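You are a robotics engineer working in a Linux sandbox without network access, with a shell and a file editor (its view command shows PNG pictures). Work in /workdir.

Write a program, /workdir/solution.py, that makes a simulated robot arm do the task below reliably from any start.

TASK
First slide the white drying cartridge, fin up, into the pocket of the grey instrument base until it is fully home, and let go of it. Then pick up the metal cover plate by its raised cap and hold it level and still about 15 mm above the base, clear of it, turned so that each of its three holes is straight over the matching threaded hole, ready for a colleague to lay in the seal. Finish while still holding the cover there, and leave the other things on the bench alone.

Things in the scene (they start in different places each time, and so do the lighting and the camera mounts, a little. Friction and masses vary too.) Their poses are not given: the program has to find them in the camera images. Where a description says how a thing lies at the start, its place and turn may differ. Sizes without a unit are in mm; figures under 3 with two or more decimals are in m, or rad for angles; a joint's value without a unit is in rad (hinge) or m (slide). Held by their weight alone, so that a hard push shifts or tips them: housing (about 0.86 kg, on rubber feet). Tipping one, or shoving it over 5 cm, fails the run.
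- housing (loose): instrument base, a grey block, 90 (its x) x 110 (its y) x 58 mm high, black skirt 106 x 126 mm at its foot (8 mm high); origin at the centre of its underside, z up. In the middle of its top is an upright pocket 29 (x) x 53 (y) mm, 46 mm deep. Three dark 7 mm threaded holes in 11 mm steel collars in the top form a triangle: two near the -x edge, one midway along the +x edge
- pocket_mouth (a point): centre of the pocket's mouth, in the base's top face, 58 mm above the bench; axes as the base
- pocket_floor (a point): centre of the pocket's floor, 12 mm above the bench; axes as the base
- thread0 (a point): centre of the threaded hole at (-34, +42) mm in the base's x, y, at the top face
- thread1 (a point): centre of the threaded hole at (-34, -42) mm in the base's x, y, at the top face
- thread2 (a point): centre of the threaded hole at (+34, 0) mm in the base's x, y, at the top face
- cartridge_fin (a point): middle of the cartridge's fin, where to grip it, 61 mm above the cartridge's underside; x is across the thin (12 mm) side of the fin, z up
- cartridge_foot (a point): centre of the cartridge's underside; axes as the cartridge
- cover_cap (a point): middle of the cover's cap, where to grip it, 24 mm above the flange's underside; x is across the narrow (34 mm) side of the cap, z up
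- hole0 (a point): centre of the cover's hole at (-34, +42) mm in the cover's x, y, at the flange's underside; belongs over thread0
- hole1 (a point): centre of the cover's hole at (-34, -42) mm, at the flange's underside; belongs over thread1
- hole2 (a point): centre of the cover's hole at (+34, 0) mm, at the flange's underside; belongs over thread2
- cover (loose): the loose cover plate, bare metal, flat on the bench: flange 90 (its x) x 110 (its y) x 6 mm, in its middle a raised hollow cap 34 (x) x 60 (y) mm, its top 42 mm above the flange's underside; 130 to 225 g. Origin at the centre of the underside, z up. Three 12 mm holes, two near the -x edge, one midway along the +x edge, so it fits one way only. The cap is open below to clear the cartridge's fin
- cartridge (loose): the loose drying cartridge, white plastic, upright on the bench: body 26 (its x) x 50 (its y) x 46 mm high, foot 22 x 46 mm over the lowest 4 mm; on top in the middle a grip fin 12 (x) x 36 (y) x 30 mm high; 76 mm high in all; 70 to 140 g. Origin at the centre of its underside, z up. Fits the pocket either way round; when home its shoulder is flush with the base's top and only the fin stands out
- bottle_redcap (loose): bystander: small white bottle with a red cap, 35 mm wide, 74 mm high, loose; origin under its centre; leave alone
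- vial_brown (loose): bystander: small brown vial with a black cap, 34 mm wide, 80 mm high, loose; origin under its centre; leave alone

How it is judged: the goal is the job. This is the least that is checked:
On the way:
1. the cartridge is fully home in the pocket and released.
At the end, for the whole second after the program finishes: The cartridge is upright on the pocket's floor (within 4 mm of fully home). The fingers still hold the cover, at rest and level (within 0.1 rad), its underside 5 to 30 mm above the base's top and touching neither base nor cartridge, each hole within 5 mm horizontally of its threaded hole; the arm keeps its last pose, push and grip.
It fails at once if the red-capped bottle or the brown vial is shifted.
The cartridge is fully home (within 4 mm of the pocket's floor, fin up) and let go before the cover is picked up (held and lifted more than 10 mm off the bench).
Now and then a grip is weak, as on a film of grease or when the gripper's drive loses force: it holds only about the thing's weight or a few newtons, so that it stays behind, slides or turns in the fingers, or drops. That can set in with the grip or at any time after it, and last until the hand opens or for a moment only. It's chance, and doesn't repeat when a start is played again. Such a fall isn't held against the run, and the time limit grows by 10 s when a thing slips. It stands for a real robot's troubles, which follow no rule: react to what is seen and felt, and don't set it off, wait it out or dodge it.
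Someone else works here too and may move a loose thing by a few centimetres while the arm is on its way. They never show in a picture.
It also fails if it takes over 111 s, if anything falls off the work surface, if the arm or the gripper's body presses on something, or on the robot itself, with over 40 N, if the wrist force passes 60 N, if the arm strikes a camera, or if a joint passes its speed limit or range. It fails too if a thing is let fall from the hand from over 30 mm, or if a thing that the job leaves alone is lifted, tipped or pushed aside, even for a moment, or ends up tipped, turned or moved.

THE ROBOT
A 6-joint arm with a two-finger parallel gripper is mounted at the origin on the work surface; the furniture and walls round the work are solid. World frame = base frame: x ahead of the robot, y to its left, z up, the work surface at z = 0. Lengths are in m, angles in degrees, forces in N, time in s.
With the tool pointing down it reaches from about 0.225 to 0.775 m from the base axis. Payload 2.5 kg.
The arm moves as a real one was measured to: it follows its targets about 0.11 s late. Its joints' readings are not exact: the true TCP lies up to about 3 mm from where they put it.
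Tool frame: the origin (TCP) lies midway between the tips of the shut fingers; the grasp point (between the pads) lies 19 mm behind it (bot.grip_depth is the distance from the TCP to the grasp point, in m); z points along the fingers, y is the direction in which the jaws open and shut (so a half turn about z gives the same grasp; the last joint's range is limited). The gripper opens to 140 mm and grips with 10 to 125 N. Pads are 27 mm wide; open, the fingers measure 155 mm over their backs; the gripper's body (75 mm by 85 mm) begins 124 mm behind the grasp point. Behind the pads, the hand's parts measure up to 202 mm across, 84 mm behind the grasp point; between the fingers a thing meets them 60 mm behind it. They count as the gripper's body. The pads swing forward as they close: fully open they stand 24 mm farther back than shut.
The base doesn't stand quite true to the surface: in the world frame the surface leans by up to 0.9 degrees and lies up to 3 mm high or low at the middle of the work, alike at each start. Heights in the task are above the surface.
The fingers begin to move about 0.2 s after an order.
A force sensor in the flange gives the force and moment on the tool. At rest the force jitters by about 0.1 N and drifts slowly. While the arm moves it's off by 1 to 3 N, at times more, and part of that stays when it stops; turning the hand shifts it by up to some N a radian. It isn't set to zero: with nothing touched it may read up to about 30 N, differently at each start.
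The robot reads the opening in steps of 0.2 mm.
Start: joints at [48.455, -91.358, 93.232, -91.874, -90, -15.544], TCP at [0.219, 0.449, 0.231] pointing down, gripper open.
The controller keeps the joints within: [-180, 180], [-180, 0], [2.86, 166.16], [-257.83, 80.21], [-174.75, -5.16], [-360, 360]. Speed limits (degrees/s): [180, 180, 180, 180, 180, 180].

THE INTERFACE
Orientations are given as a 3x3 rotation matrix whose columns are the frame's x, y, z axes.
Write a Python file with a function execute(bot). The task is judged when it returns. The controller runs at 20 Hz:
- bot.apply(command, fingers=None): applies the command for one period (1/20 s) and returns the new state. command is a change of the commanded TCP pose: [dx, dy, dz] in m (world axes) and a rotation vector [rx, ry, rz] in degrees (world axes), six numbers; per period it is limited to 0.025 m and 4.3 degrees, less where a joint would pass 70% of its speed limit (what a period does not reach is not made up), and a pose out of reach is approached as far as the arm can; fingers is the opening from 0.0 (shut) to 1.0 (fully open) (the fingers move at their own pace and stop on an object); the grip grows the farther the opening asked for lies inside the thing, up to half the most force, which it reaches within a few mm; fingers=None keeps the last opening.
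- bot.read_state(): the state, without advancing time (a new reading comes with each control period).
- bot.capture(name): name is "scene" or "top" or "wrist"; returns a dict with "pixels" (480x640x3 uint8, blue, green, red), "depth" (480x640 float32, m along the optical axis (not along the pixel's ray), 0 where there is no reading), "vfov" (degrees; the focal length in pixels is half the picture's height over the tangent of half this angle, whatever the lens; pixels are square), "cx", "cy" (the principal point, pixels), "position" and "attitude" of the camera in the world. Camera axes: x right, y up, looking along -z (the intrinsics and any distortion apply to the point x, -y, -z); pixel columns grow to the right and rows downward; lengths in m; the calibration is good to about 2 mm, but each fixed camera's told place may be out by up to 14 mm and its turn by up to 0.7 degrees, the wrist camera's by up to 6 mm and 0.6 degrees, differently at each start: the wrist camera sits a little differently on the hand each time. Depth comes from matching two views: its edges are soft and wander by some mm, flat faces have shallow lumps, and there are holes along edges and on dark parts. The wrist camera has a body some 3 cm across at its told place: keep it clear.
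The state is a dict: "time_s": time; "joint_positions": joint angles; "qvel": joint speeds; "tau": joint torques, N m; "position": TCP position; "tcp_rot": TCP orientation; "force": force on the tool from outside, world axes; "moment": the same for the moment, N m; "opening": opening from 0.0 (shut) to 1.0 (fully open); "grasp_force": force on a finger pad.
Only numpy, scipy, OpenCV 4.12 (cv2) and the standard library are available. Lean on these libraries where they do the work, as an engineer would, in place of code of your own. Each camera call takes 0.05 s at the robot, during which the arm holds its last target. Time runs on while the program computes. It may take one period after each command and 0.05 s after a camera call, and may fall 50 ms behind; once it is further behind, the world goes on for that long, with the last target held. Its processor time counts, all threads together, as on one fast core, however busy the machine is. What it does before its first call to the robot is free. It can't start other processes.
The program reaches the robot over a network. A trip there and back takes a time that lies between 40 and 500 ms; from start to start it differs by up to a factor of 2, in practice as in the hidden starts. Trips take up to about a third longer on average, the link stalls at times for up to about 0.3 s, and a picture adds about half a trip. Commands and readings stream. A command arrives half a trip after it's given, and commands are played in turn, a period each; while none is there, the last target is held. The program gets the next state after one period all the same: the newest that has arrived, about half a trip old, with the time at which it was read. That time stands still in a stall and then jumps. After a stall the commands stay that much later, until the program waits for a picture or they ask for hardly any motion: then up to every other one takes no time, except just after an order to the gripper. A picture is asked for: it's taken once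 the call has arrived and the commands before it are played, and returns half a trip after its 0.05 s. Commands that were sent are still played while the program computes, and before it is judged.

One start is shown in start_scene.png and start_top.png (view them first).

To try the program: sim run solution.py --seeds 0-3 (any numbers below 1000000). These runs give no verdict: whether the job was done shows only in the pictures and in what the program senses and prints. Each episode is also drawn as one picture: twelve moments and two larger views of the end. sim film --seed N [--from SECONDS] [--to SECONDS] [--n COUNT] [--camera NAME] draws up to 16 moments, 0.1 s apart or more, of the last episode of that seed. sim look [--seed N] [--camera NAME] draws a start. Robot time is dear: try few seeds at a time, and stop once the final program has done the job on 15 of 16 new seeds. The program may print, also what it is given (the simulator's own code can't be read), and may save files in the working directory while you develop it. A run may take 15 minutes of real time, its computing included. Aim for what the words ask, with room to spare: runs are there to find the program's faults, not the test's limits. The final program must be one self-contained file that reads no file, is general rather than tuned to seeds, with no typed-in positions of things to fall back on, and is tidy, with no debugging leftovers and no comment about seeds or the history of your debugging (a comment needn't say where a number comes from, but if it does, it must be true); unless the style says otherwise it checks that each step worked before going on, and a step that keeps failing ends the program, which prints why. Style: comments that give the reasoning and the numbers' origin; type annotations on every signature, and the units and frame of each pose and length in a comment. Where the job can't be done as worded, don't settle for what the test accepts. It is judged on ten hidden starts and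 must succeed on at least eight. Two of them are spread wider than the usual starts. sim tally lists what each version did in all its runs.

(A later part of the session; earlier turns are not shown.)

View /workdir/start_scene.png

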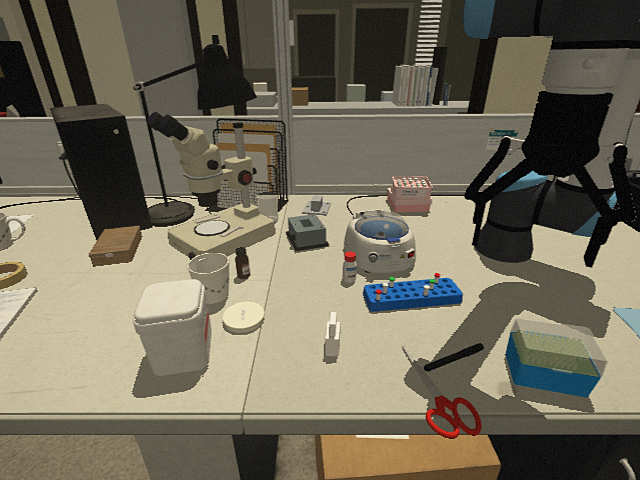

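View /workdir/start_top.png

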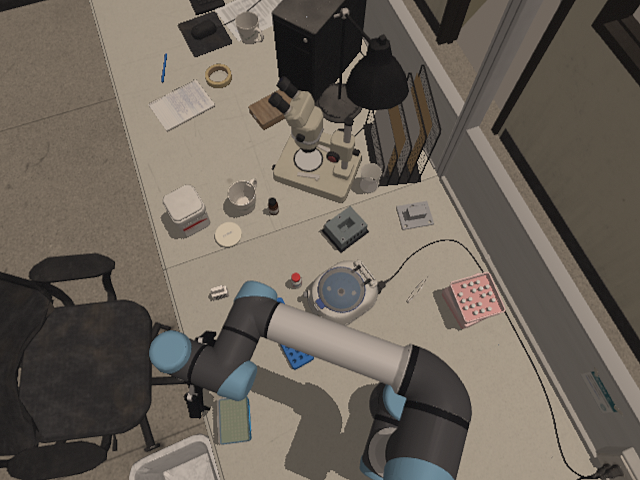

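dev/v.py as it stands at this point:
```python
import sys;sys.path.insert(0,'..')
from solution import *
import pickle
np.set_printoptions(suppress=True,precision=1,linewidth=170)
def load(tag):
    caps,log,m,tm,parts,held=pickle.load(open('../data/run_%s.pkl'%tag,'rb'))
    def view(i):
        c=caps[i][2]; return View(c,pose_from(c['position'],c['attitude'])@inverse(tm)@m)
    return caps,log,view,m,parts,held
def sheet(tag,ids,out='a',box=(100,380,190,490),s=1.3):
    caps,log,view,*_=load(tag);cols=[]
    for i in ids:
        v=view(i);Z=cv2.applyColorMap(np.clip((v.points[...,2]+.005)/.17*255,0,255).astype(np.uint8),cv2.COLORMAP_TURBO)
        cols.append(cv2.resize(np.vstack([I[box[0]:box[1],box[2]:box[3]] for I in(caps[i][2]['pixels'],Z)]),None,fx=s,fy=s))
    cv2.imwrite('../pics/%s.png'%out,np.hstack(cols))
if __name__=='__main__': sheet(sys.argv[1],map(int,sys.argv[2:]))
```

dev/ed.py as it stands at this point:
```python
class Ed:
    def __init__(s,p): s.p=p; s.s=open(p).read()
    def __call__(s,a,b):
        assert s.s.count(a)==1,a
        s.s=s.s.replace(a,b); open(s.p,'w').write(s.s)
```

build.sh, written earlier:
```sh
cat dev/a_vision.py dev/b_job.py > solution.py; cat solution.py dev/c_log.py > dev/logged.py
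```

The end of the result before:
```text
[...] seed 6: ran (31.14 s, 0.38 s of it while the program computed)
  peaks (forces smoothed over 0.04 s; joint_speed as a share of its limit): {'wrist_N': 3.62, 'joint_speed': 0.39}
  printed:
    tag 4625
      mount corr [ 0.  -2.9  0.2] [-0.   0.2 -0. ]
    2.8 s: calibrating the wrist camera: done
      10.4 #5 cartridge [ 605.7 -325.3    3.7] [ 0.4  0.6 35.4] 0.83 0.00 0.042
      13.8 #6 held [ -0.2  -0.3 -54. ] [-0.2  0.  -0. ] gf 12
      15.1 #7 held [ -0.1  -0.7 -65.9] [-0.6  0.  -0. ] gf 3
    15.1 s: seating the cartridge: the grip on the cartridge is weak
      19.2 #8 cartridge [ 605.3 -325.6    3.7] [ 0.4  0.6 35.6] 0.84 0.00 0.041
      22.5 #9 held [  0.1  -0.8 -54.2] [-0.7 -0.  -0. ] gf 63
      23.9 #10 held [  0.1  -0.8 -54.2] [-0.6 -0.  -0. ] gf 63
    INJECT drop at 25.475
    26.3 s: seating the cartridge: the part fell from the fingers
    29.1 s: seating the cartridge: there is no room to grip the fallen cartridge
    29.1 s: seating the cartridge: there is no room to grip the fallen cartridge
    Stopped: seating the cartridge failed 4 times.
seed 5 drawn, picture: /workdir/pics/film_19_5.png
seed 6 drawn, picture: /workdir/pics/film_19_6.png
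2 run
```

```bash
cd /workdir/dev; python3 -c "
from v import *
caps,log,view,m,parts,held=load(1904)
a=[caps[i][2]['pixels'] for i in (7,8,9)]
for c,f,s in log:
  if 39.8<s['time_s']<41.9: print(round(s['time_s'],2),s['position']*1e3,s['force'],s['joint_positions'],s['tcp_rot'][:,2]*10)
caps,log,view,m,parts,held=load(4625)
b=[caps[i][2]['pixels'] for i in (7,10,11)]
print(parts['cartridge']*1000)
cv2.imwrite('../pics/a.png',np.vstack([np.hstack(a),np.hstack(b)]))
"; sim film --seed 5 --from 36 --to 42 --n 6
```

View /workdir/pics/a.png

View /workdir/pics/film_19_5.png

```text
39.84 [546.9 335.8  16.2] [  2.4 -19.2  -2.6] [  -1.2  -55.5   88.1  -96.   -51.7 -128.1] [-3.4  6.3 -7. ]
39.89 [547.1 335.9  16.5] [  3.2 -20.4   0.3] [  -1.2  -55.5   88.1  -96.   -51.7 -128.1] [-3.4  6.3 -7. ]
39.93 [547.1 335.9  16.5] [  2.9 -20.3   1.7] [  -1.2  -55.5   88.1  -96.   -51.7 -128.1] [-3.4  6.3 -7. ]
39.99 [547.1 335.9  16.5] [  2.9 -20.4   1.7] [  -1.2  -55.5   88.1  -96.   -51.7 -128.1] [-3.4  6.3 -7. ]
40.04 [547.1 335.9  16.5] [  2.7 -20.5   1.4] [  -1.2  -55.5   88.1  -96.   -51.7 -128.1] [-3.4  6.3 -7. ]
40.09 [547.1 335.9  16.5] [  2.9 -20.3   1.5] [  -1.2  -55.5   88.1  -96.   -51.7 -128.1] [-3.4  6.3 -7. ]
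40.14 [547.1 335.9  16.5] [  2.7 -20.2   1.4] [  -1.2  -55.5   88.1  -96.   -51.7 -128.1] [-3.4  6.3 -7. ]
40.18 [547.1 335.9  16.5] [  3.  -20.1   1.4] [  -1.2  -55.5   88.1  -96.   -51.7 -128.1] [-3.4  6.3 -7. ]
40.24 [547.1 335.9  16.5] [  2.9 -20.2   1.6] [  -1.2  -55.5   88.1  -96.   -51.7 -128.1] [-3.4  6.3 -7. ]
40.29 [547.1 335.9  16.5] [  3.  -20.3   1.7] [  -1.2  -55.5   88.1  -96.   -51.7 -128.1] [-3.4  6.3 -7. ]
40.34 [547.1 335.9  16.5] [  2.7 -20.5   1.3] [  -1.2  -55.5   88.1  -96.   -51.7 -128.1] [-3.4  6.3 -7. ]
40.39 [547.1 335.9  16.5] [  2.8 -20.4   1.8] [  -1.2  -55.5   88.1  -96.   -51.7 -128.1] [-3.4  6.3 -7. ]
40.44 [547.1 335.9  16.5] [  3.2 -19.9   1.6] [  -1.2  -55.5   88.1  -96.   -51.7 -128.2] [-3.4  6.3 -7. ]
40.49 [547.1 335.9  16.6] [  1.6 -20.8   4. ] [  -1.2  -55.6   88.1  -96.   -51.7 -128.6] [-3.4  6.3 -7. ]
40.54 [547.  336.   16.8] [  0.5 -20.6  10.8] [  -1.2  -55.6   88.1  -96.   -51.7 -129.8] [-3.4  6.3 -7. ]
40.58 [547.  336.2  17. ] [ -1.4 -21.4  15.1] [  -1.2  -55.6   88.1  -96.   -51.7 -131.2] [-3.4  6.3 -7. ]
40.64 [547.2 336.5  17.8] [ -2.3 -21.2  27.3] [  -1.2  -55.6   88.1  -95.9  -51.6 -135.1] [-3.4  6.3 -7. ]
40.69 [547.4 336.7  18.5] [ -3.2 -21.8  35.6] [  -1.2  -55.7   88.   -95.9  -51.5 -138.5] [-3.4  6.3 -7. ]
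40.74 [547.7 337.   19.2] [ -4.1 -23.3  42.2] [  -1.2  -55.7   88.   -95.9  -51.5 -142.1] [-3.3  6.3 -7. ]
40.79 [548.1 337.2  19.7] [ -3.9 -22.5  45.6] [  -1.2  -55.8   88.   -96.   -51.4 -145.8] [-3.3  6.3 -7. ]
40.84 [548.4 337.3  20.1] [ -3.7 -23.4  49.7] [  -1.2  -55.8   88.   -96.   -51.4 -149.5] [-3.3  6.3 -7. ]
40.89 [548.6 337.4  20.5] [ -3.  -22.2  50.3] [  -1.2  -55.8   88.   -96.   -51.4 -152.7] [-3.3  6.3 -7. ]
40.93 [548.7 337.4  20.7] [ -3.6 -23.5  51.7] [  -1.2  -55.8   88.   -96.   -51.4 -154.2] [-3.3  6.3 -7. ]
40.98 [548.7 337.5  20.8] [ -2.5 -23.3  50. ] [  -1.2  -55.8   88.   -96.   -51.4 -154.6] [-3.3  6.3 -7. ]
41.04 [548.8 337.5  20.8] [  1.3 -20.2  42.6] [  -1.2  -55.8   88.   -96.   -51.4 -153.7] [-3.3  6.3 -7. ]
41.09 [549.1 337.5  20.7] [  4.8 -19.   36. ] [  -1.2  -55.8   88.   -96.1  -51.4 -151.9] [-3.3  6.3 -7. ]
41.14 [549.2 337.3  20.4] [  6.5 -19.5  27.9] [  -1.2  -55.8   88.   -96.1  -51.4 -149.3] [-3.3  6.3 -7. ]
41.18 [549.  337.1  20. ] [  6.6 -19.8  20.6] [  -1.2  -55.8   88.   -96.1  -51.4 -146.7] [-3.3  6.3 -7. ]
41.24 [548.6 336.9  19.4] [  5.9 -19.9  11. ] [  -1.2  -55.7   88.   -96.   -51.5 -143.1] [-3.3  6.3 -7. ]
41.29 [548.2 336.7  18.9] [  5.2 -20.3   4.8] [  -1.2  -55.7   88.   -96.   -51.5 -140.2] [-3.3  6.3 -7. ]
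41.34 [547.8 336.5  18.5] [  3.5 -20.3   1.1] [  -1.2  -55.7   88.   -96.   -51.6 -138. ] [-3.4  6.3 -7. ]
41.39 [547.5 336.5  18.1] [  3.1 -19.6  -0.8] [  -1.2  -55.7   88.   -96.   -51.6 -136.6] [-3.4  6.3 -7. ]
41.44 [547.3 336.5  18. ] [  2.5 -19.8  -1.3] [  -1.2  -55.6   88.1  -96.   -51.6 -135.8] [-3.4  6.3 -7. ]
41.49 [547.2 336.5  17.9] [  2.5 -19.7  -2.3] [  -1.2  -55.6   88.1  -96.   -51.6 -135.4] [-3.4  6.3 -7. ]
41.54 [547.2 336.5  17.8] [  2.9 -20.1  -2.9] [  -1.2  -55.6   88.1  -96.   -51.6 -135.2] [-3.4  6.3 -7. ]
41.59 [547.2 336.5  17.8] [  3.1 -20.2  -3. ] [  -1.2  -55.6   88.1  -96.   -51.6 -135.2] [-3.4  6.3 -7. ]
41.64 [547.2 336.5  17.8] [  3.3 -19.5  -3. ] [  -1.2  -55.6   88.1  -96.   -51.6 -135.1] [-3.4  6.3 -7. ]
41.67 [547.2 336.5  17.8] [  2.9 -19.8  -3. ] [  -1.2  -55.6   88.1  -96.   -51.6 -135.1] [-3.4  6.3 -7. ]
41.74 [547.2 336.5  17.8] [  3.  -19.9  -3.1] [  -1.2  -55.6   88.1  -96.   -51.6 -135.1] [-3.4  6.3 -7. ]
41.78 [547.2 336.5  17.8] [  3.3 -20.1  -2.7] [  -1.2  -55.6   88.1  -96.   -51.6 -135.1] [-3.4  6.3 -7. ]
41.84 [547.2 336.5  17.8] [  2.9 -19.9  -2.8] [  -1.2  -55.6   88.1  -96.   -51.6 -135.1] [-3.4  6.3 -7. ]
41.89 [547.2 336.5  17.8] [  2.9 -19.9  -2.8] [  -1.2  -55.6   88.1  -96.   -51.6 -135.1] [-3.4  6.3 -7. ]
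[[ 851.5  524.2   13.3  631.5]
 [-524.2  851.6   -2.4 -176.7]
 [ -12.6   -4.9  999.9    3.4]
 [   0.     0.     0.  1000. ]]
picture: /workdir/dev/pics/part_0_5.png
```

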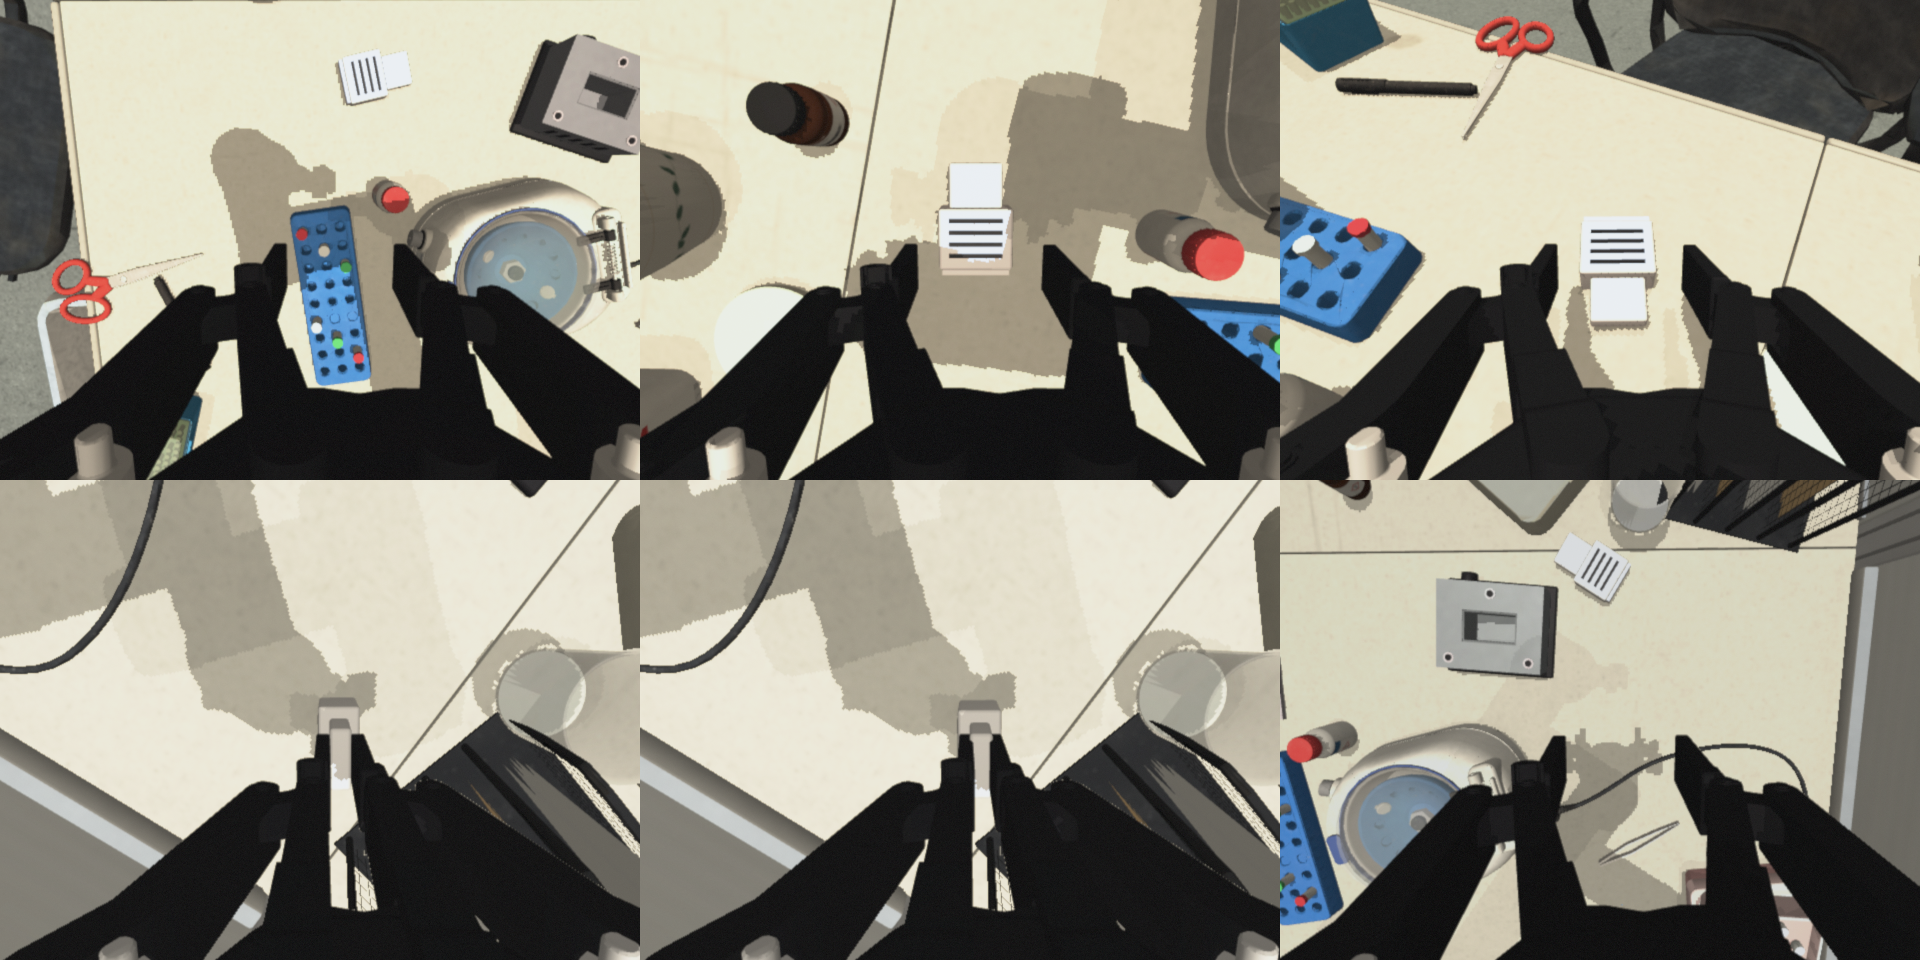

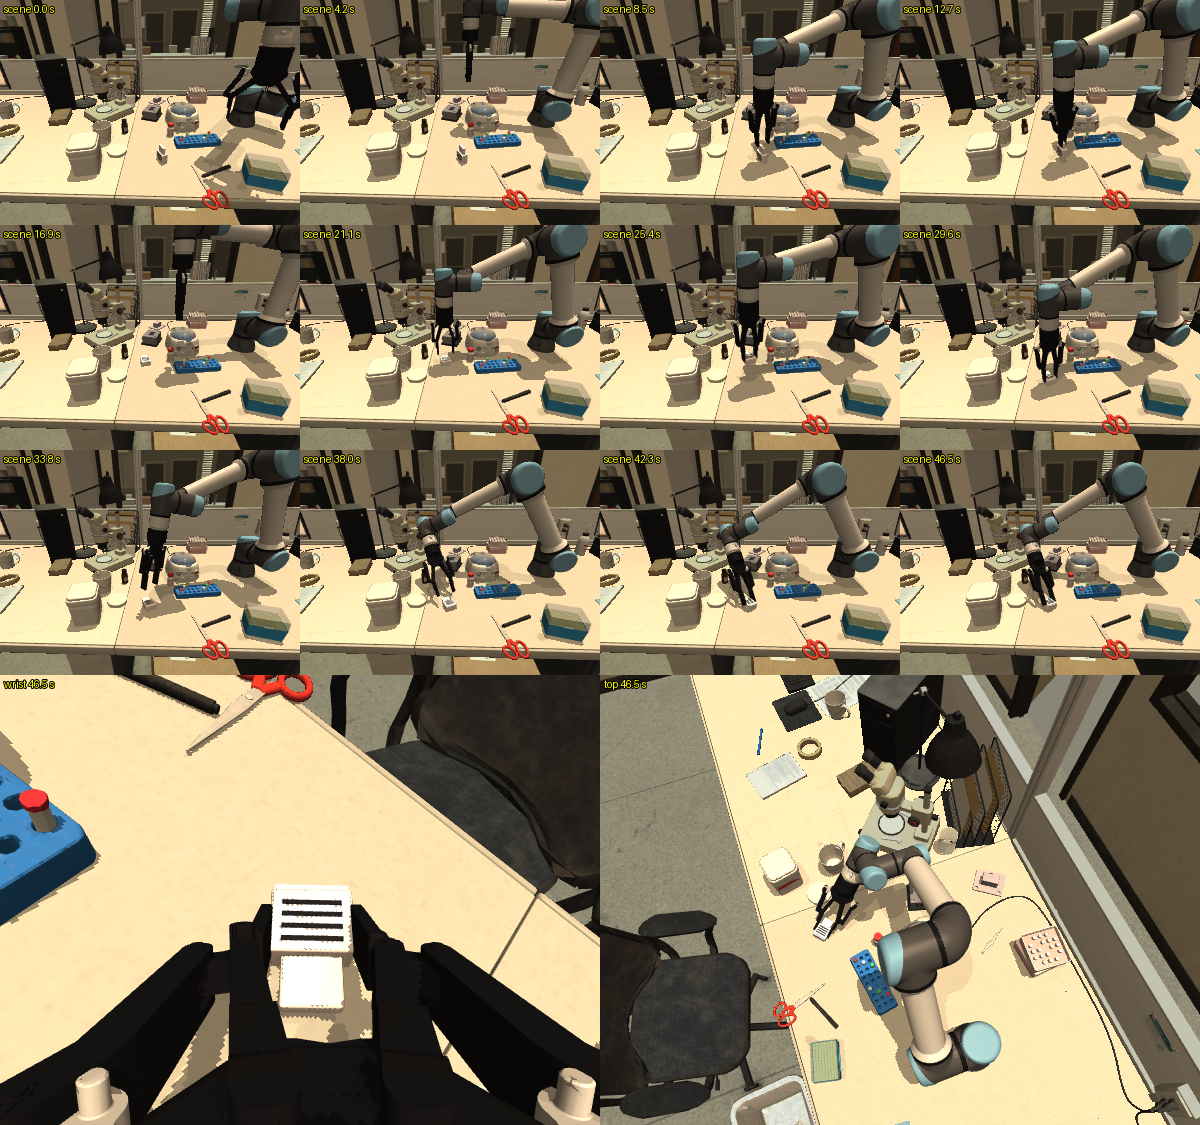

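```bash
cd /workdir; rm -rf dev/pics; PYTHONPATH=dev python3 - <<'E'
from ed import Ed
r=Ed('dev/b_job.py')
r('''        if distance(self.arm.target, down) > 0.030:
''','''        if (distance(self.arm.target, down) > 0.030
                or np.linalg.norm(turn_between(self.arm.target, down)) > np.radians(10)):
''')
r('''        if np.hypot(*(start - goal)[:2, 3]) < 0.004 and abs(turn_between(start, goal)[2]) < 0.1:
''','''        if (np.hypot(*(start - goal)[:2, 3]) < 0.004
                and np.linalg.norm(turn_between(start, goal)) < np.radians(5)):
''')
E
sh build.sh; cd dev;  python3 -c "
from v import *
caps,log,view,m,parts,held=load(4625)
c=caps[0][2];cl=View(c,pose_from(c['position'],c['attitude'])).cloud;tall=cl[cl[:,2]>.11];tall=tall[tall[:,1]<0]
cl=np.vstack([view(i).cloud for i in (2,3,4,11)]);cl=cl[(cl[:,2]>.015)&(cl[:,2]<.19)]
P=parts['cartridge'];l=transform(inverse(P),cl)[:,:2]-(0,.015);cl=cl[(abs(l)>(.031,.046)).any(1)]
for T in (P@make_pose((0,-.003,.015))@ACROSS,P@make_pose((0,-.003,.015))@ACROSS@HALF_TURN):
  b=np.vstack([[[0,s*.041,z,.014] for s in(-1,1) for z in(-.012,-.035)],HAND_BALLS])
  for pts in (tall,cl):
    print((cKDTree(pts).query(transform(T,b[:,:3]),k=3)[0][:,-1]-b[:,3])*1e3)
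"
```

```text
[174.4 165.4 120.8 106.8 146.   84.9 137.5  62.5  66.1  56.2  78.8  61.5]
[ 19.5  28.4   2.1   2.7  21.7  -7.2  43.1   3.5  71.9 144.8 138.1 187.4]
[120.8 106.8 174.4 165.4  84.9 146.   62.5 137.5  66.1 121.3  78.8  61.5]
[  2.1   2.7  19.5  28.4  -7.2  21.7   3.5  43.1  71.9 121.3 138.1 187.4]
```

```bash
cd /workdir/dev;  python3 -c "
from v import *
caps,log,view,m,parts,held=load(1904)
for i in (2,9,5):
  v=view(i);p=transform(m@inverse(v.camera),v.points[cv2.erode((caps[i][2]['pixels'].max(2)<45).astype(np.uint8),np.ones((5,5))).astype(bool)&(caps[i][2]['depth']>0)])
  print([(round(z*1e3),round(np.percentile(abs(q[:,1]),99)*1e3),round(np.percentile(q[:,0],99)*1e3)) for z in np.arange(-.01,-.13,-.015) if len(q:=p[(abs(p[:,2]-z)<.005)&(abs(p[:,1])<.11)&(abs(p[:,0])<.05)])>3])
"
```

```text
[(-10, 33, 14), (-25, 34, 14), (-40, 34, 13), (-55, 34, 14), (-70, 42, 19), (-85, 58, 13), (-100, 58, 12), (-115, 58, 13), (-130, 59, 14)]
[(-10, 38, 13), (-25, 39, 14), (-40, 39, 14), (-55, 39, 14), (-70, 46, 18), (-85, 62, 13), (-100, 62, 12), (-115, 62, 13), (-130, 61, 14)]
[(-10, 10, 14), (-25, 10, 14), (-40, 15, 14), (-55, 14, 17), (-70, 23, 19), (-85, 34, 12), (-100, 39, 12), (-115, 43, 12), (-130, 47, 14)]
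```

```bash
cd /workdir; PYTHONPATH=dev python3 - <<'E'
from ed import Ed
r=Ed('dev/b_job.py')
a=r.s.index('# The hand as balls');b=r.s.index('SURVEY_HEIGHT = ')
r(r.s[a:b],'''# The hand as balls (x, y, z, radius; m, tool frame).  One finger, with y counted from its pad:
FINGER_BALLS = np.array([[0.0, 0.005, -0.012, 0.014], [0.0, 0.005, -0.035, 0.014],
                         [0.0, 0.006, -0.060, 0.018], [0.0, 0.016, -0.100, 0.028]])
# The gripper's body, the camera, the flange and the wrist:
HAND_BALLS = np.array([[0.0, 0.0, -0.180, 0.050], [0.066, 0.0, -0.225, 0.025],
                       [0.0, 0.0, -0.260, 0.050], [0.0, 0.0, -0.345, 0.065]])
''')
a=r.s.index('    fingers = [[0.0, side');b=r.s.index('    balls[-1, 3] +=')
r(r.s[a:b],'''    finger = FINGER_BALLS + (0.0, opening / 2, 0.0, 0.0)
    balls = np.vstack([finger, finger * (1, -1, 1, 1), HAND_BALLS])
''')
r("TRIES = 4","TRIES = 5")
r("            if gap < 0:\n","            if gap < -0.004:  # the balls are about that much fatter than the fingers\n")
E
sh build.sh; (cat dev/logged.py; echo "WHAT=CARTRIDGE;ZMIN=.12;DIST=.04"; cat dev/d_drop.py) > dev/drop1.py; sim run dev/drop1.py --seeds 5-6
```

```text
seed 5: ran (88.53 s, 0.49 s of it while the program computed)
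  peaks (forces smoothed over 0.04 s; joint_speed as a share of its limit): {'wrist_N': 25.48, 'joint_speed': 0.49}
  printed:
    tag 1904
      mount corr [-5.1 -2.5  0. ] [0.2 0.  0. ]
    2.4 s: calibrating the wrist camera: done
      7.6 #4 cartridge [494.7 353.3   2.6] [ 0.5  0.4 29. ] 0.84 0.00 0.041
      10.7 #5 held [  0.4  -0.4 -54.2] [  0.3  -0.  180. ] gf 22
      11.8 #6 held [  0.3  -0.5 -54.2] [  0.4  -0.  180. ] gf 21
    INJECT drop at 13.3167
    14.1 s: seating the cartridge: the part fell from the fingers
      19.9 #8 cartridge [514.5 193.9   1.5] [  0.1  -0.7 166.9] 0.93 0.01 0.050
      32.3 feel v=0.007 peak 27.5 touched=True short 2.9
      35.9 #9 cartridge [547.1 338.1   2.1] [ 0.5  0.4 27. ] 1.00 0.00 0.050
      48.8 feel v=0.007 peak 22.1 touched=True short 5.0
      52.3 #10 cartridge [547.6 335.2   1.9] [  -0.4   -0.5 -152.8] 0.85 0.00 0.041
      55.3 #11 held [  0.3  -0.3 -54.3] [  0.4   0.  180. ] gf 64
      56.5 #12 held [  0.4  -0.8 -54.3] [  0.9   0.  180. ] gf 63
      60.4 #13 held [  0.3  -0.2 -54.3] [  0.3   0.  180. ] gf 63
      60.4 #13 base [548.1 -60.8   0.8] [ -0.2   0.7 -17.6] 0.83 0.01 0.099
      62.0 #14 held [  0.4  -0.2 -54.3] [  0.4   0.  180. ] gf 63
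      62.0 #14 base [548.3 -60.3   0.7] [ -0.2   0.7 -17.5] 0.67 0.01 0.084
      71.8 feel v=0.004 peak 11.0 touched=True short 0.9
      71.8 #15 held [  0.5  -0.6 -54.3] [  0.6   0.  180. ] gf 63
      71.8 #15 base [548.5 -59.9   0.5] [ -0.2   0.8 -17.4] 0.62 0.00 0.099
      73.6 #16 base [548.6 -59.8   0.7] [ -0.2   0.7 -16.9] 0.70 0.01 0.123
      73.6 #16 cartridge [547.9 -60.3  12.5] [  0.2  -0.7 162.3] 0.84 0.00 0.036
    73.6 s: seating the cartridge: done
      76.1 #17 cover [ 513.6 -309.1   -0.4] [ -0.4   0.7 -36.1] 0.81 0.02 0.216
      79.4 #18 held [ -0.    0.1 -14.6] [ 0.1  0.  -0. ] gf 65
      80.6 #19 held [  0.1   0.  -14.6] [ 0.1  0.  -0. ] gf 65
      83.2 #20 held [ -0.    0.1 -14.6] [ 0.1  0.  -0. ] gf 65
      83.2 #20 base [547.9 -60.8   0.6] [ -0.2   0.8 -17.3] 0.65 0.00 0.084
      84.9 #21 held [  0.1   0.  -14.6] [ 0.  0. -0.] gf 65
      skirt True 8 69 [0.3 1.1]
      skirt True 8 69 [0.4 0.9]
      86.8 #22 held [  0.1   0.2 -14.6] [ 0.  0. -0.] gf 65
    86.8 s: holding the cover over the base: done
seed 6: ran (22.75 s, 0.42 s of it while the program computed)
  peaks (forces smoothed over 0.04 s; joint_speed as a share of its limit): {'wrist_N': 3.42, 'joint_speed': 0.4}
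  printed:
    tag 4625
      mount corr [ 0.  -2.9  0.2] [-0.   0.2 -0. ]
    2.8 s: calibrating the wrist camera: done
      10.4 #5 cartridge [ 605.7 -325.4    3.7] [ 0.4  0.6 34.8] 0.82 0.00 0.041
      13.9 #6 held [ -0.2  -0.9 -54.2] [-0.8 -0.  -0. ] gf 63
      15.3 #7 held [ -0.2  -1.  -54.2] [-0.7 -0.  -0. ] gf 63
    INJECT drop at 16.875
    17.8 s: seating the cartridge: the part fell from the fingers
    20.8 s: seating the cartridge: there is no room to grip the fallen cartridge
    20.8 s: seating the cartridge: there is no room to grip the fallen cartridge
    20.8 s: seating the cartridge: there is no room to grip the fallen cartridge
    20.8 s: seating the cartridge: there is no room to grip the fallen cartridge
    Stopped: seating the cartridge failed 5 times.
seed 5 drawn, picture: /workdir/pics/film_21_5.png
seed 6 drawn, picture: /workdir/pics/film_21_6.png
2 run
```

```bash
cd /workdir/dev;  python3 -c "
from v import *
caps,log,view,m,parts,held=load(4625)
cl=np.vstack([view(i).cloud for i in (2,3,4,8)]);cl=cl[(cl[:,2]>.015)&(cl[:,2]<.19)]
P=parts['cartridge'];print(P*1e3);l=transform(inverse(P),cl)[:,:2]-(0,.015);cl=cl[(abs(l)>(.031,.046)).any(1)]
T=P@make_pose((0,-.003,.015))@ACROSS
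f=FINGER_BALLS+(0,.035,0,0);b=np.vstack([f,f*(1,-1,1,1),HAND_BALLS])
d,i=cKDTree(cl).query(transform(T,b[:,:3]),k=3);print((d[:,-1]-b[:,3])*1e3,cl[i[:8,0]]*1e3)
cv2.imwrite('../pics/a.png',cv2.resize(caps[8][2]['pixels'][:240,160:480],None,fx=3,fy=3))
"
```

View /workdir/pics/a.png

```text
[[ 835.3  549.7   13.3  652.7]
 [-549.7  835.3   -2.4 -174.6]
 [ -12.4   -5.3  999.9    3.2]
 [   0.     0.     0.  1000. ]]
[-10.7  -8.9 -12.9   2.8  18.4  26.3  26.2  38.2  64.9 143.5 135.2 187.5] [[ 684.5 -201.3   30.6]
 [ 686.2 -198.7   49.5]
 [ 685.9 -197.6   78.9]
 [ 681.9 -202.6   92.2]
 [ 618.3 -129.6   19.5]
 [ 609.4 -117.2   53.4]
 [ 605.3 -115.6   63.6]
 [ 605.3 -115.6   63.6]]
```

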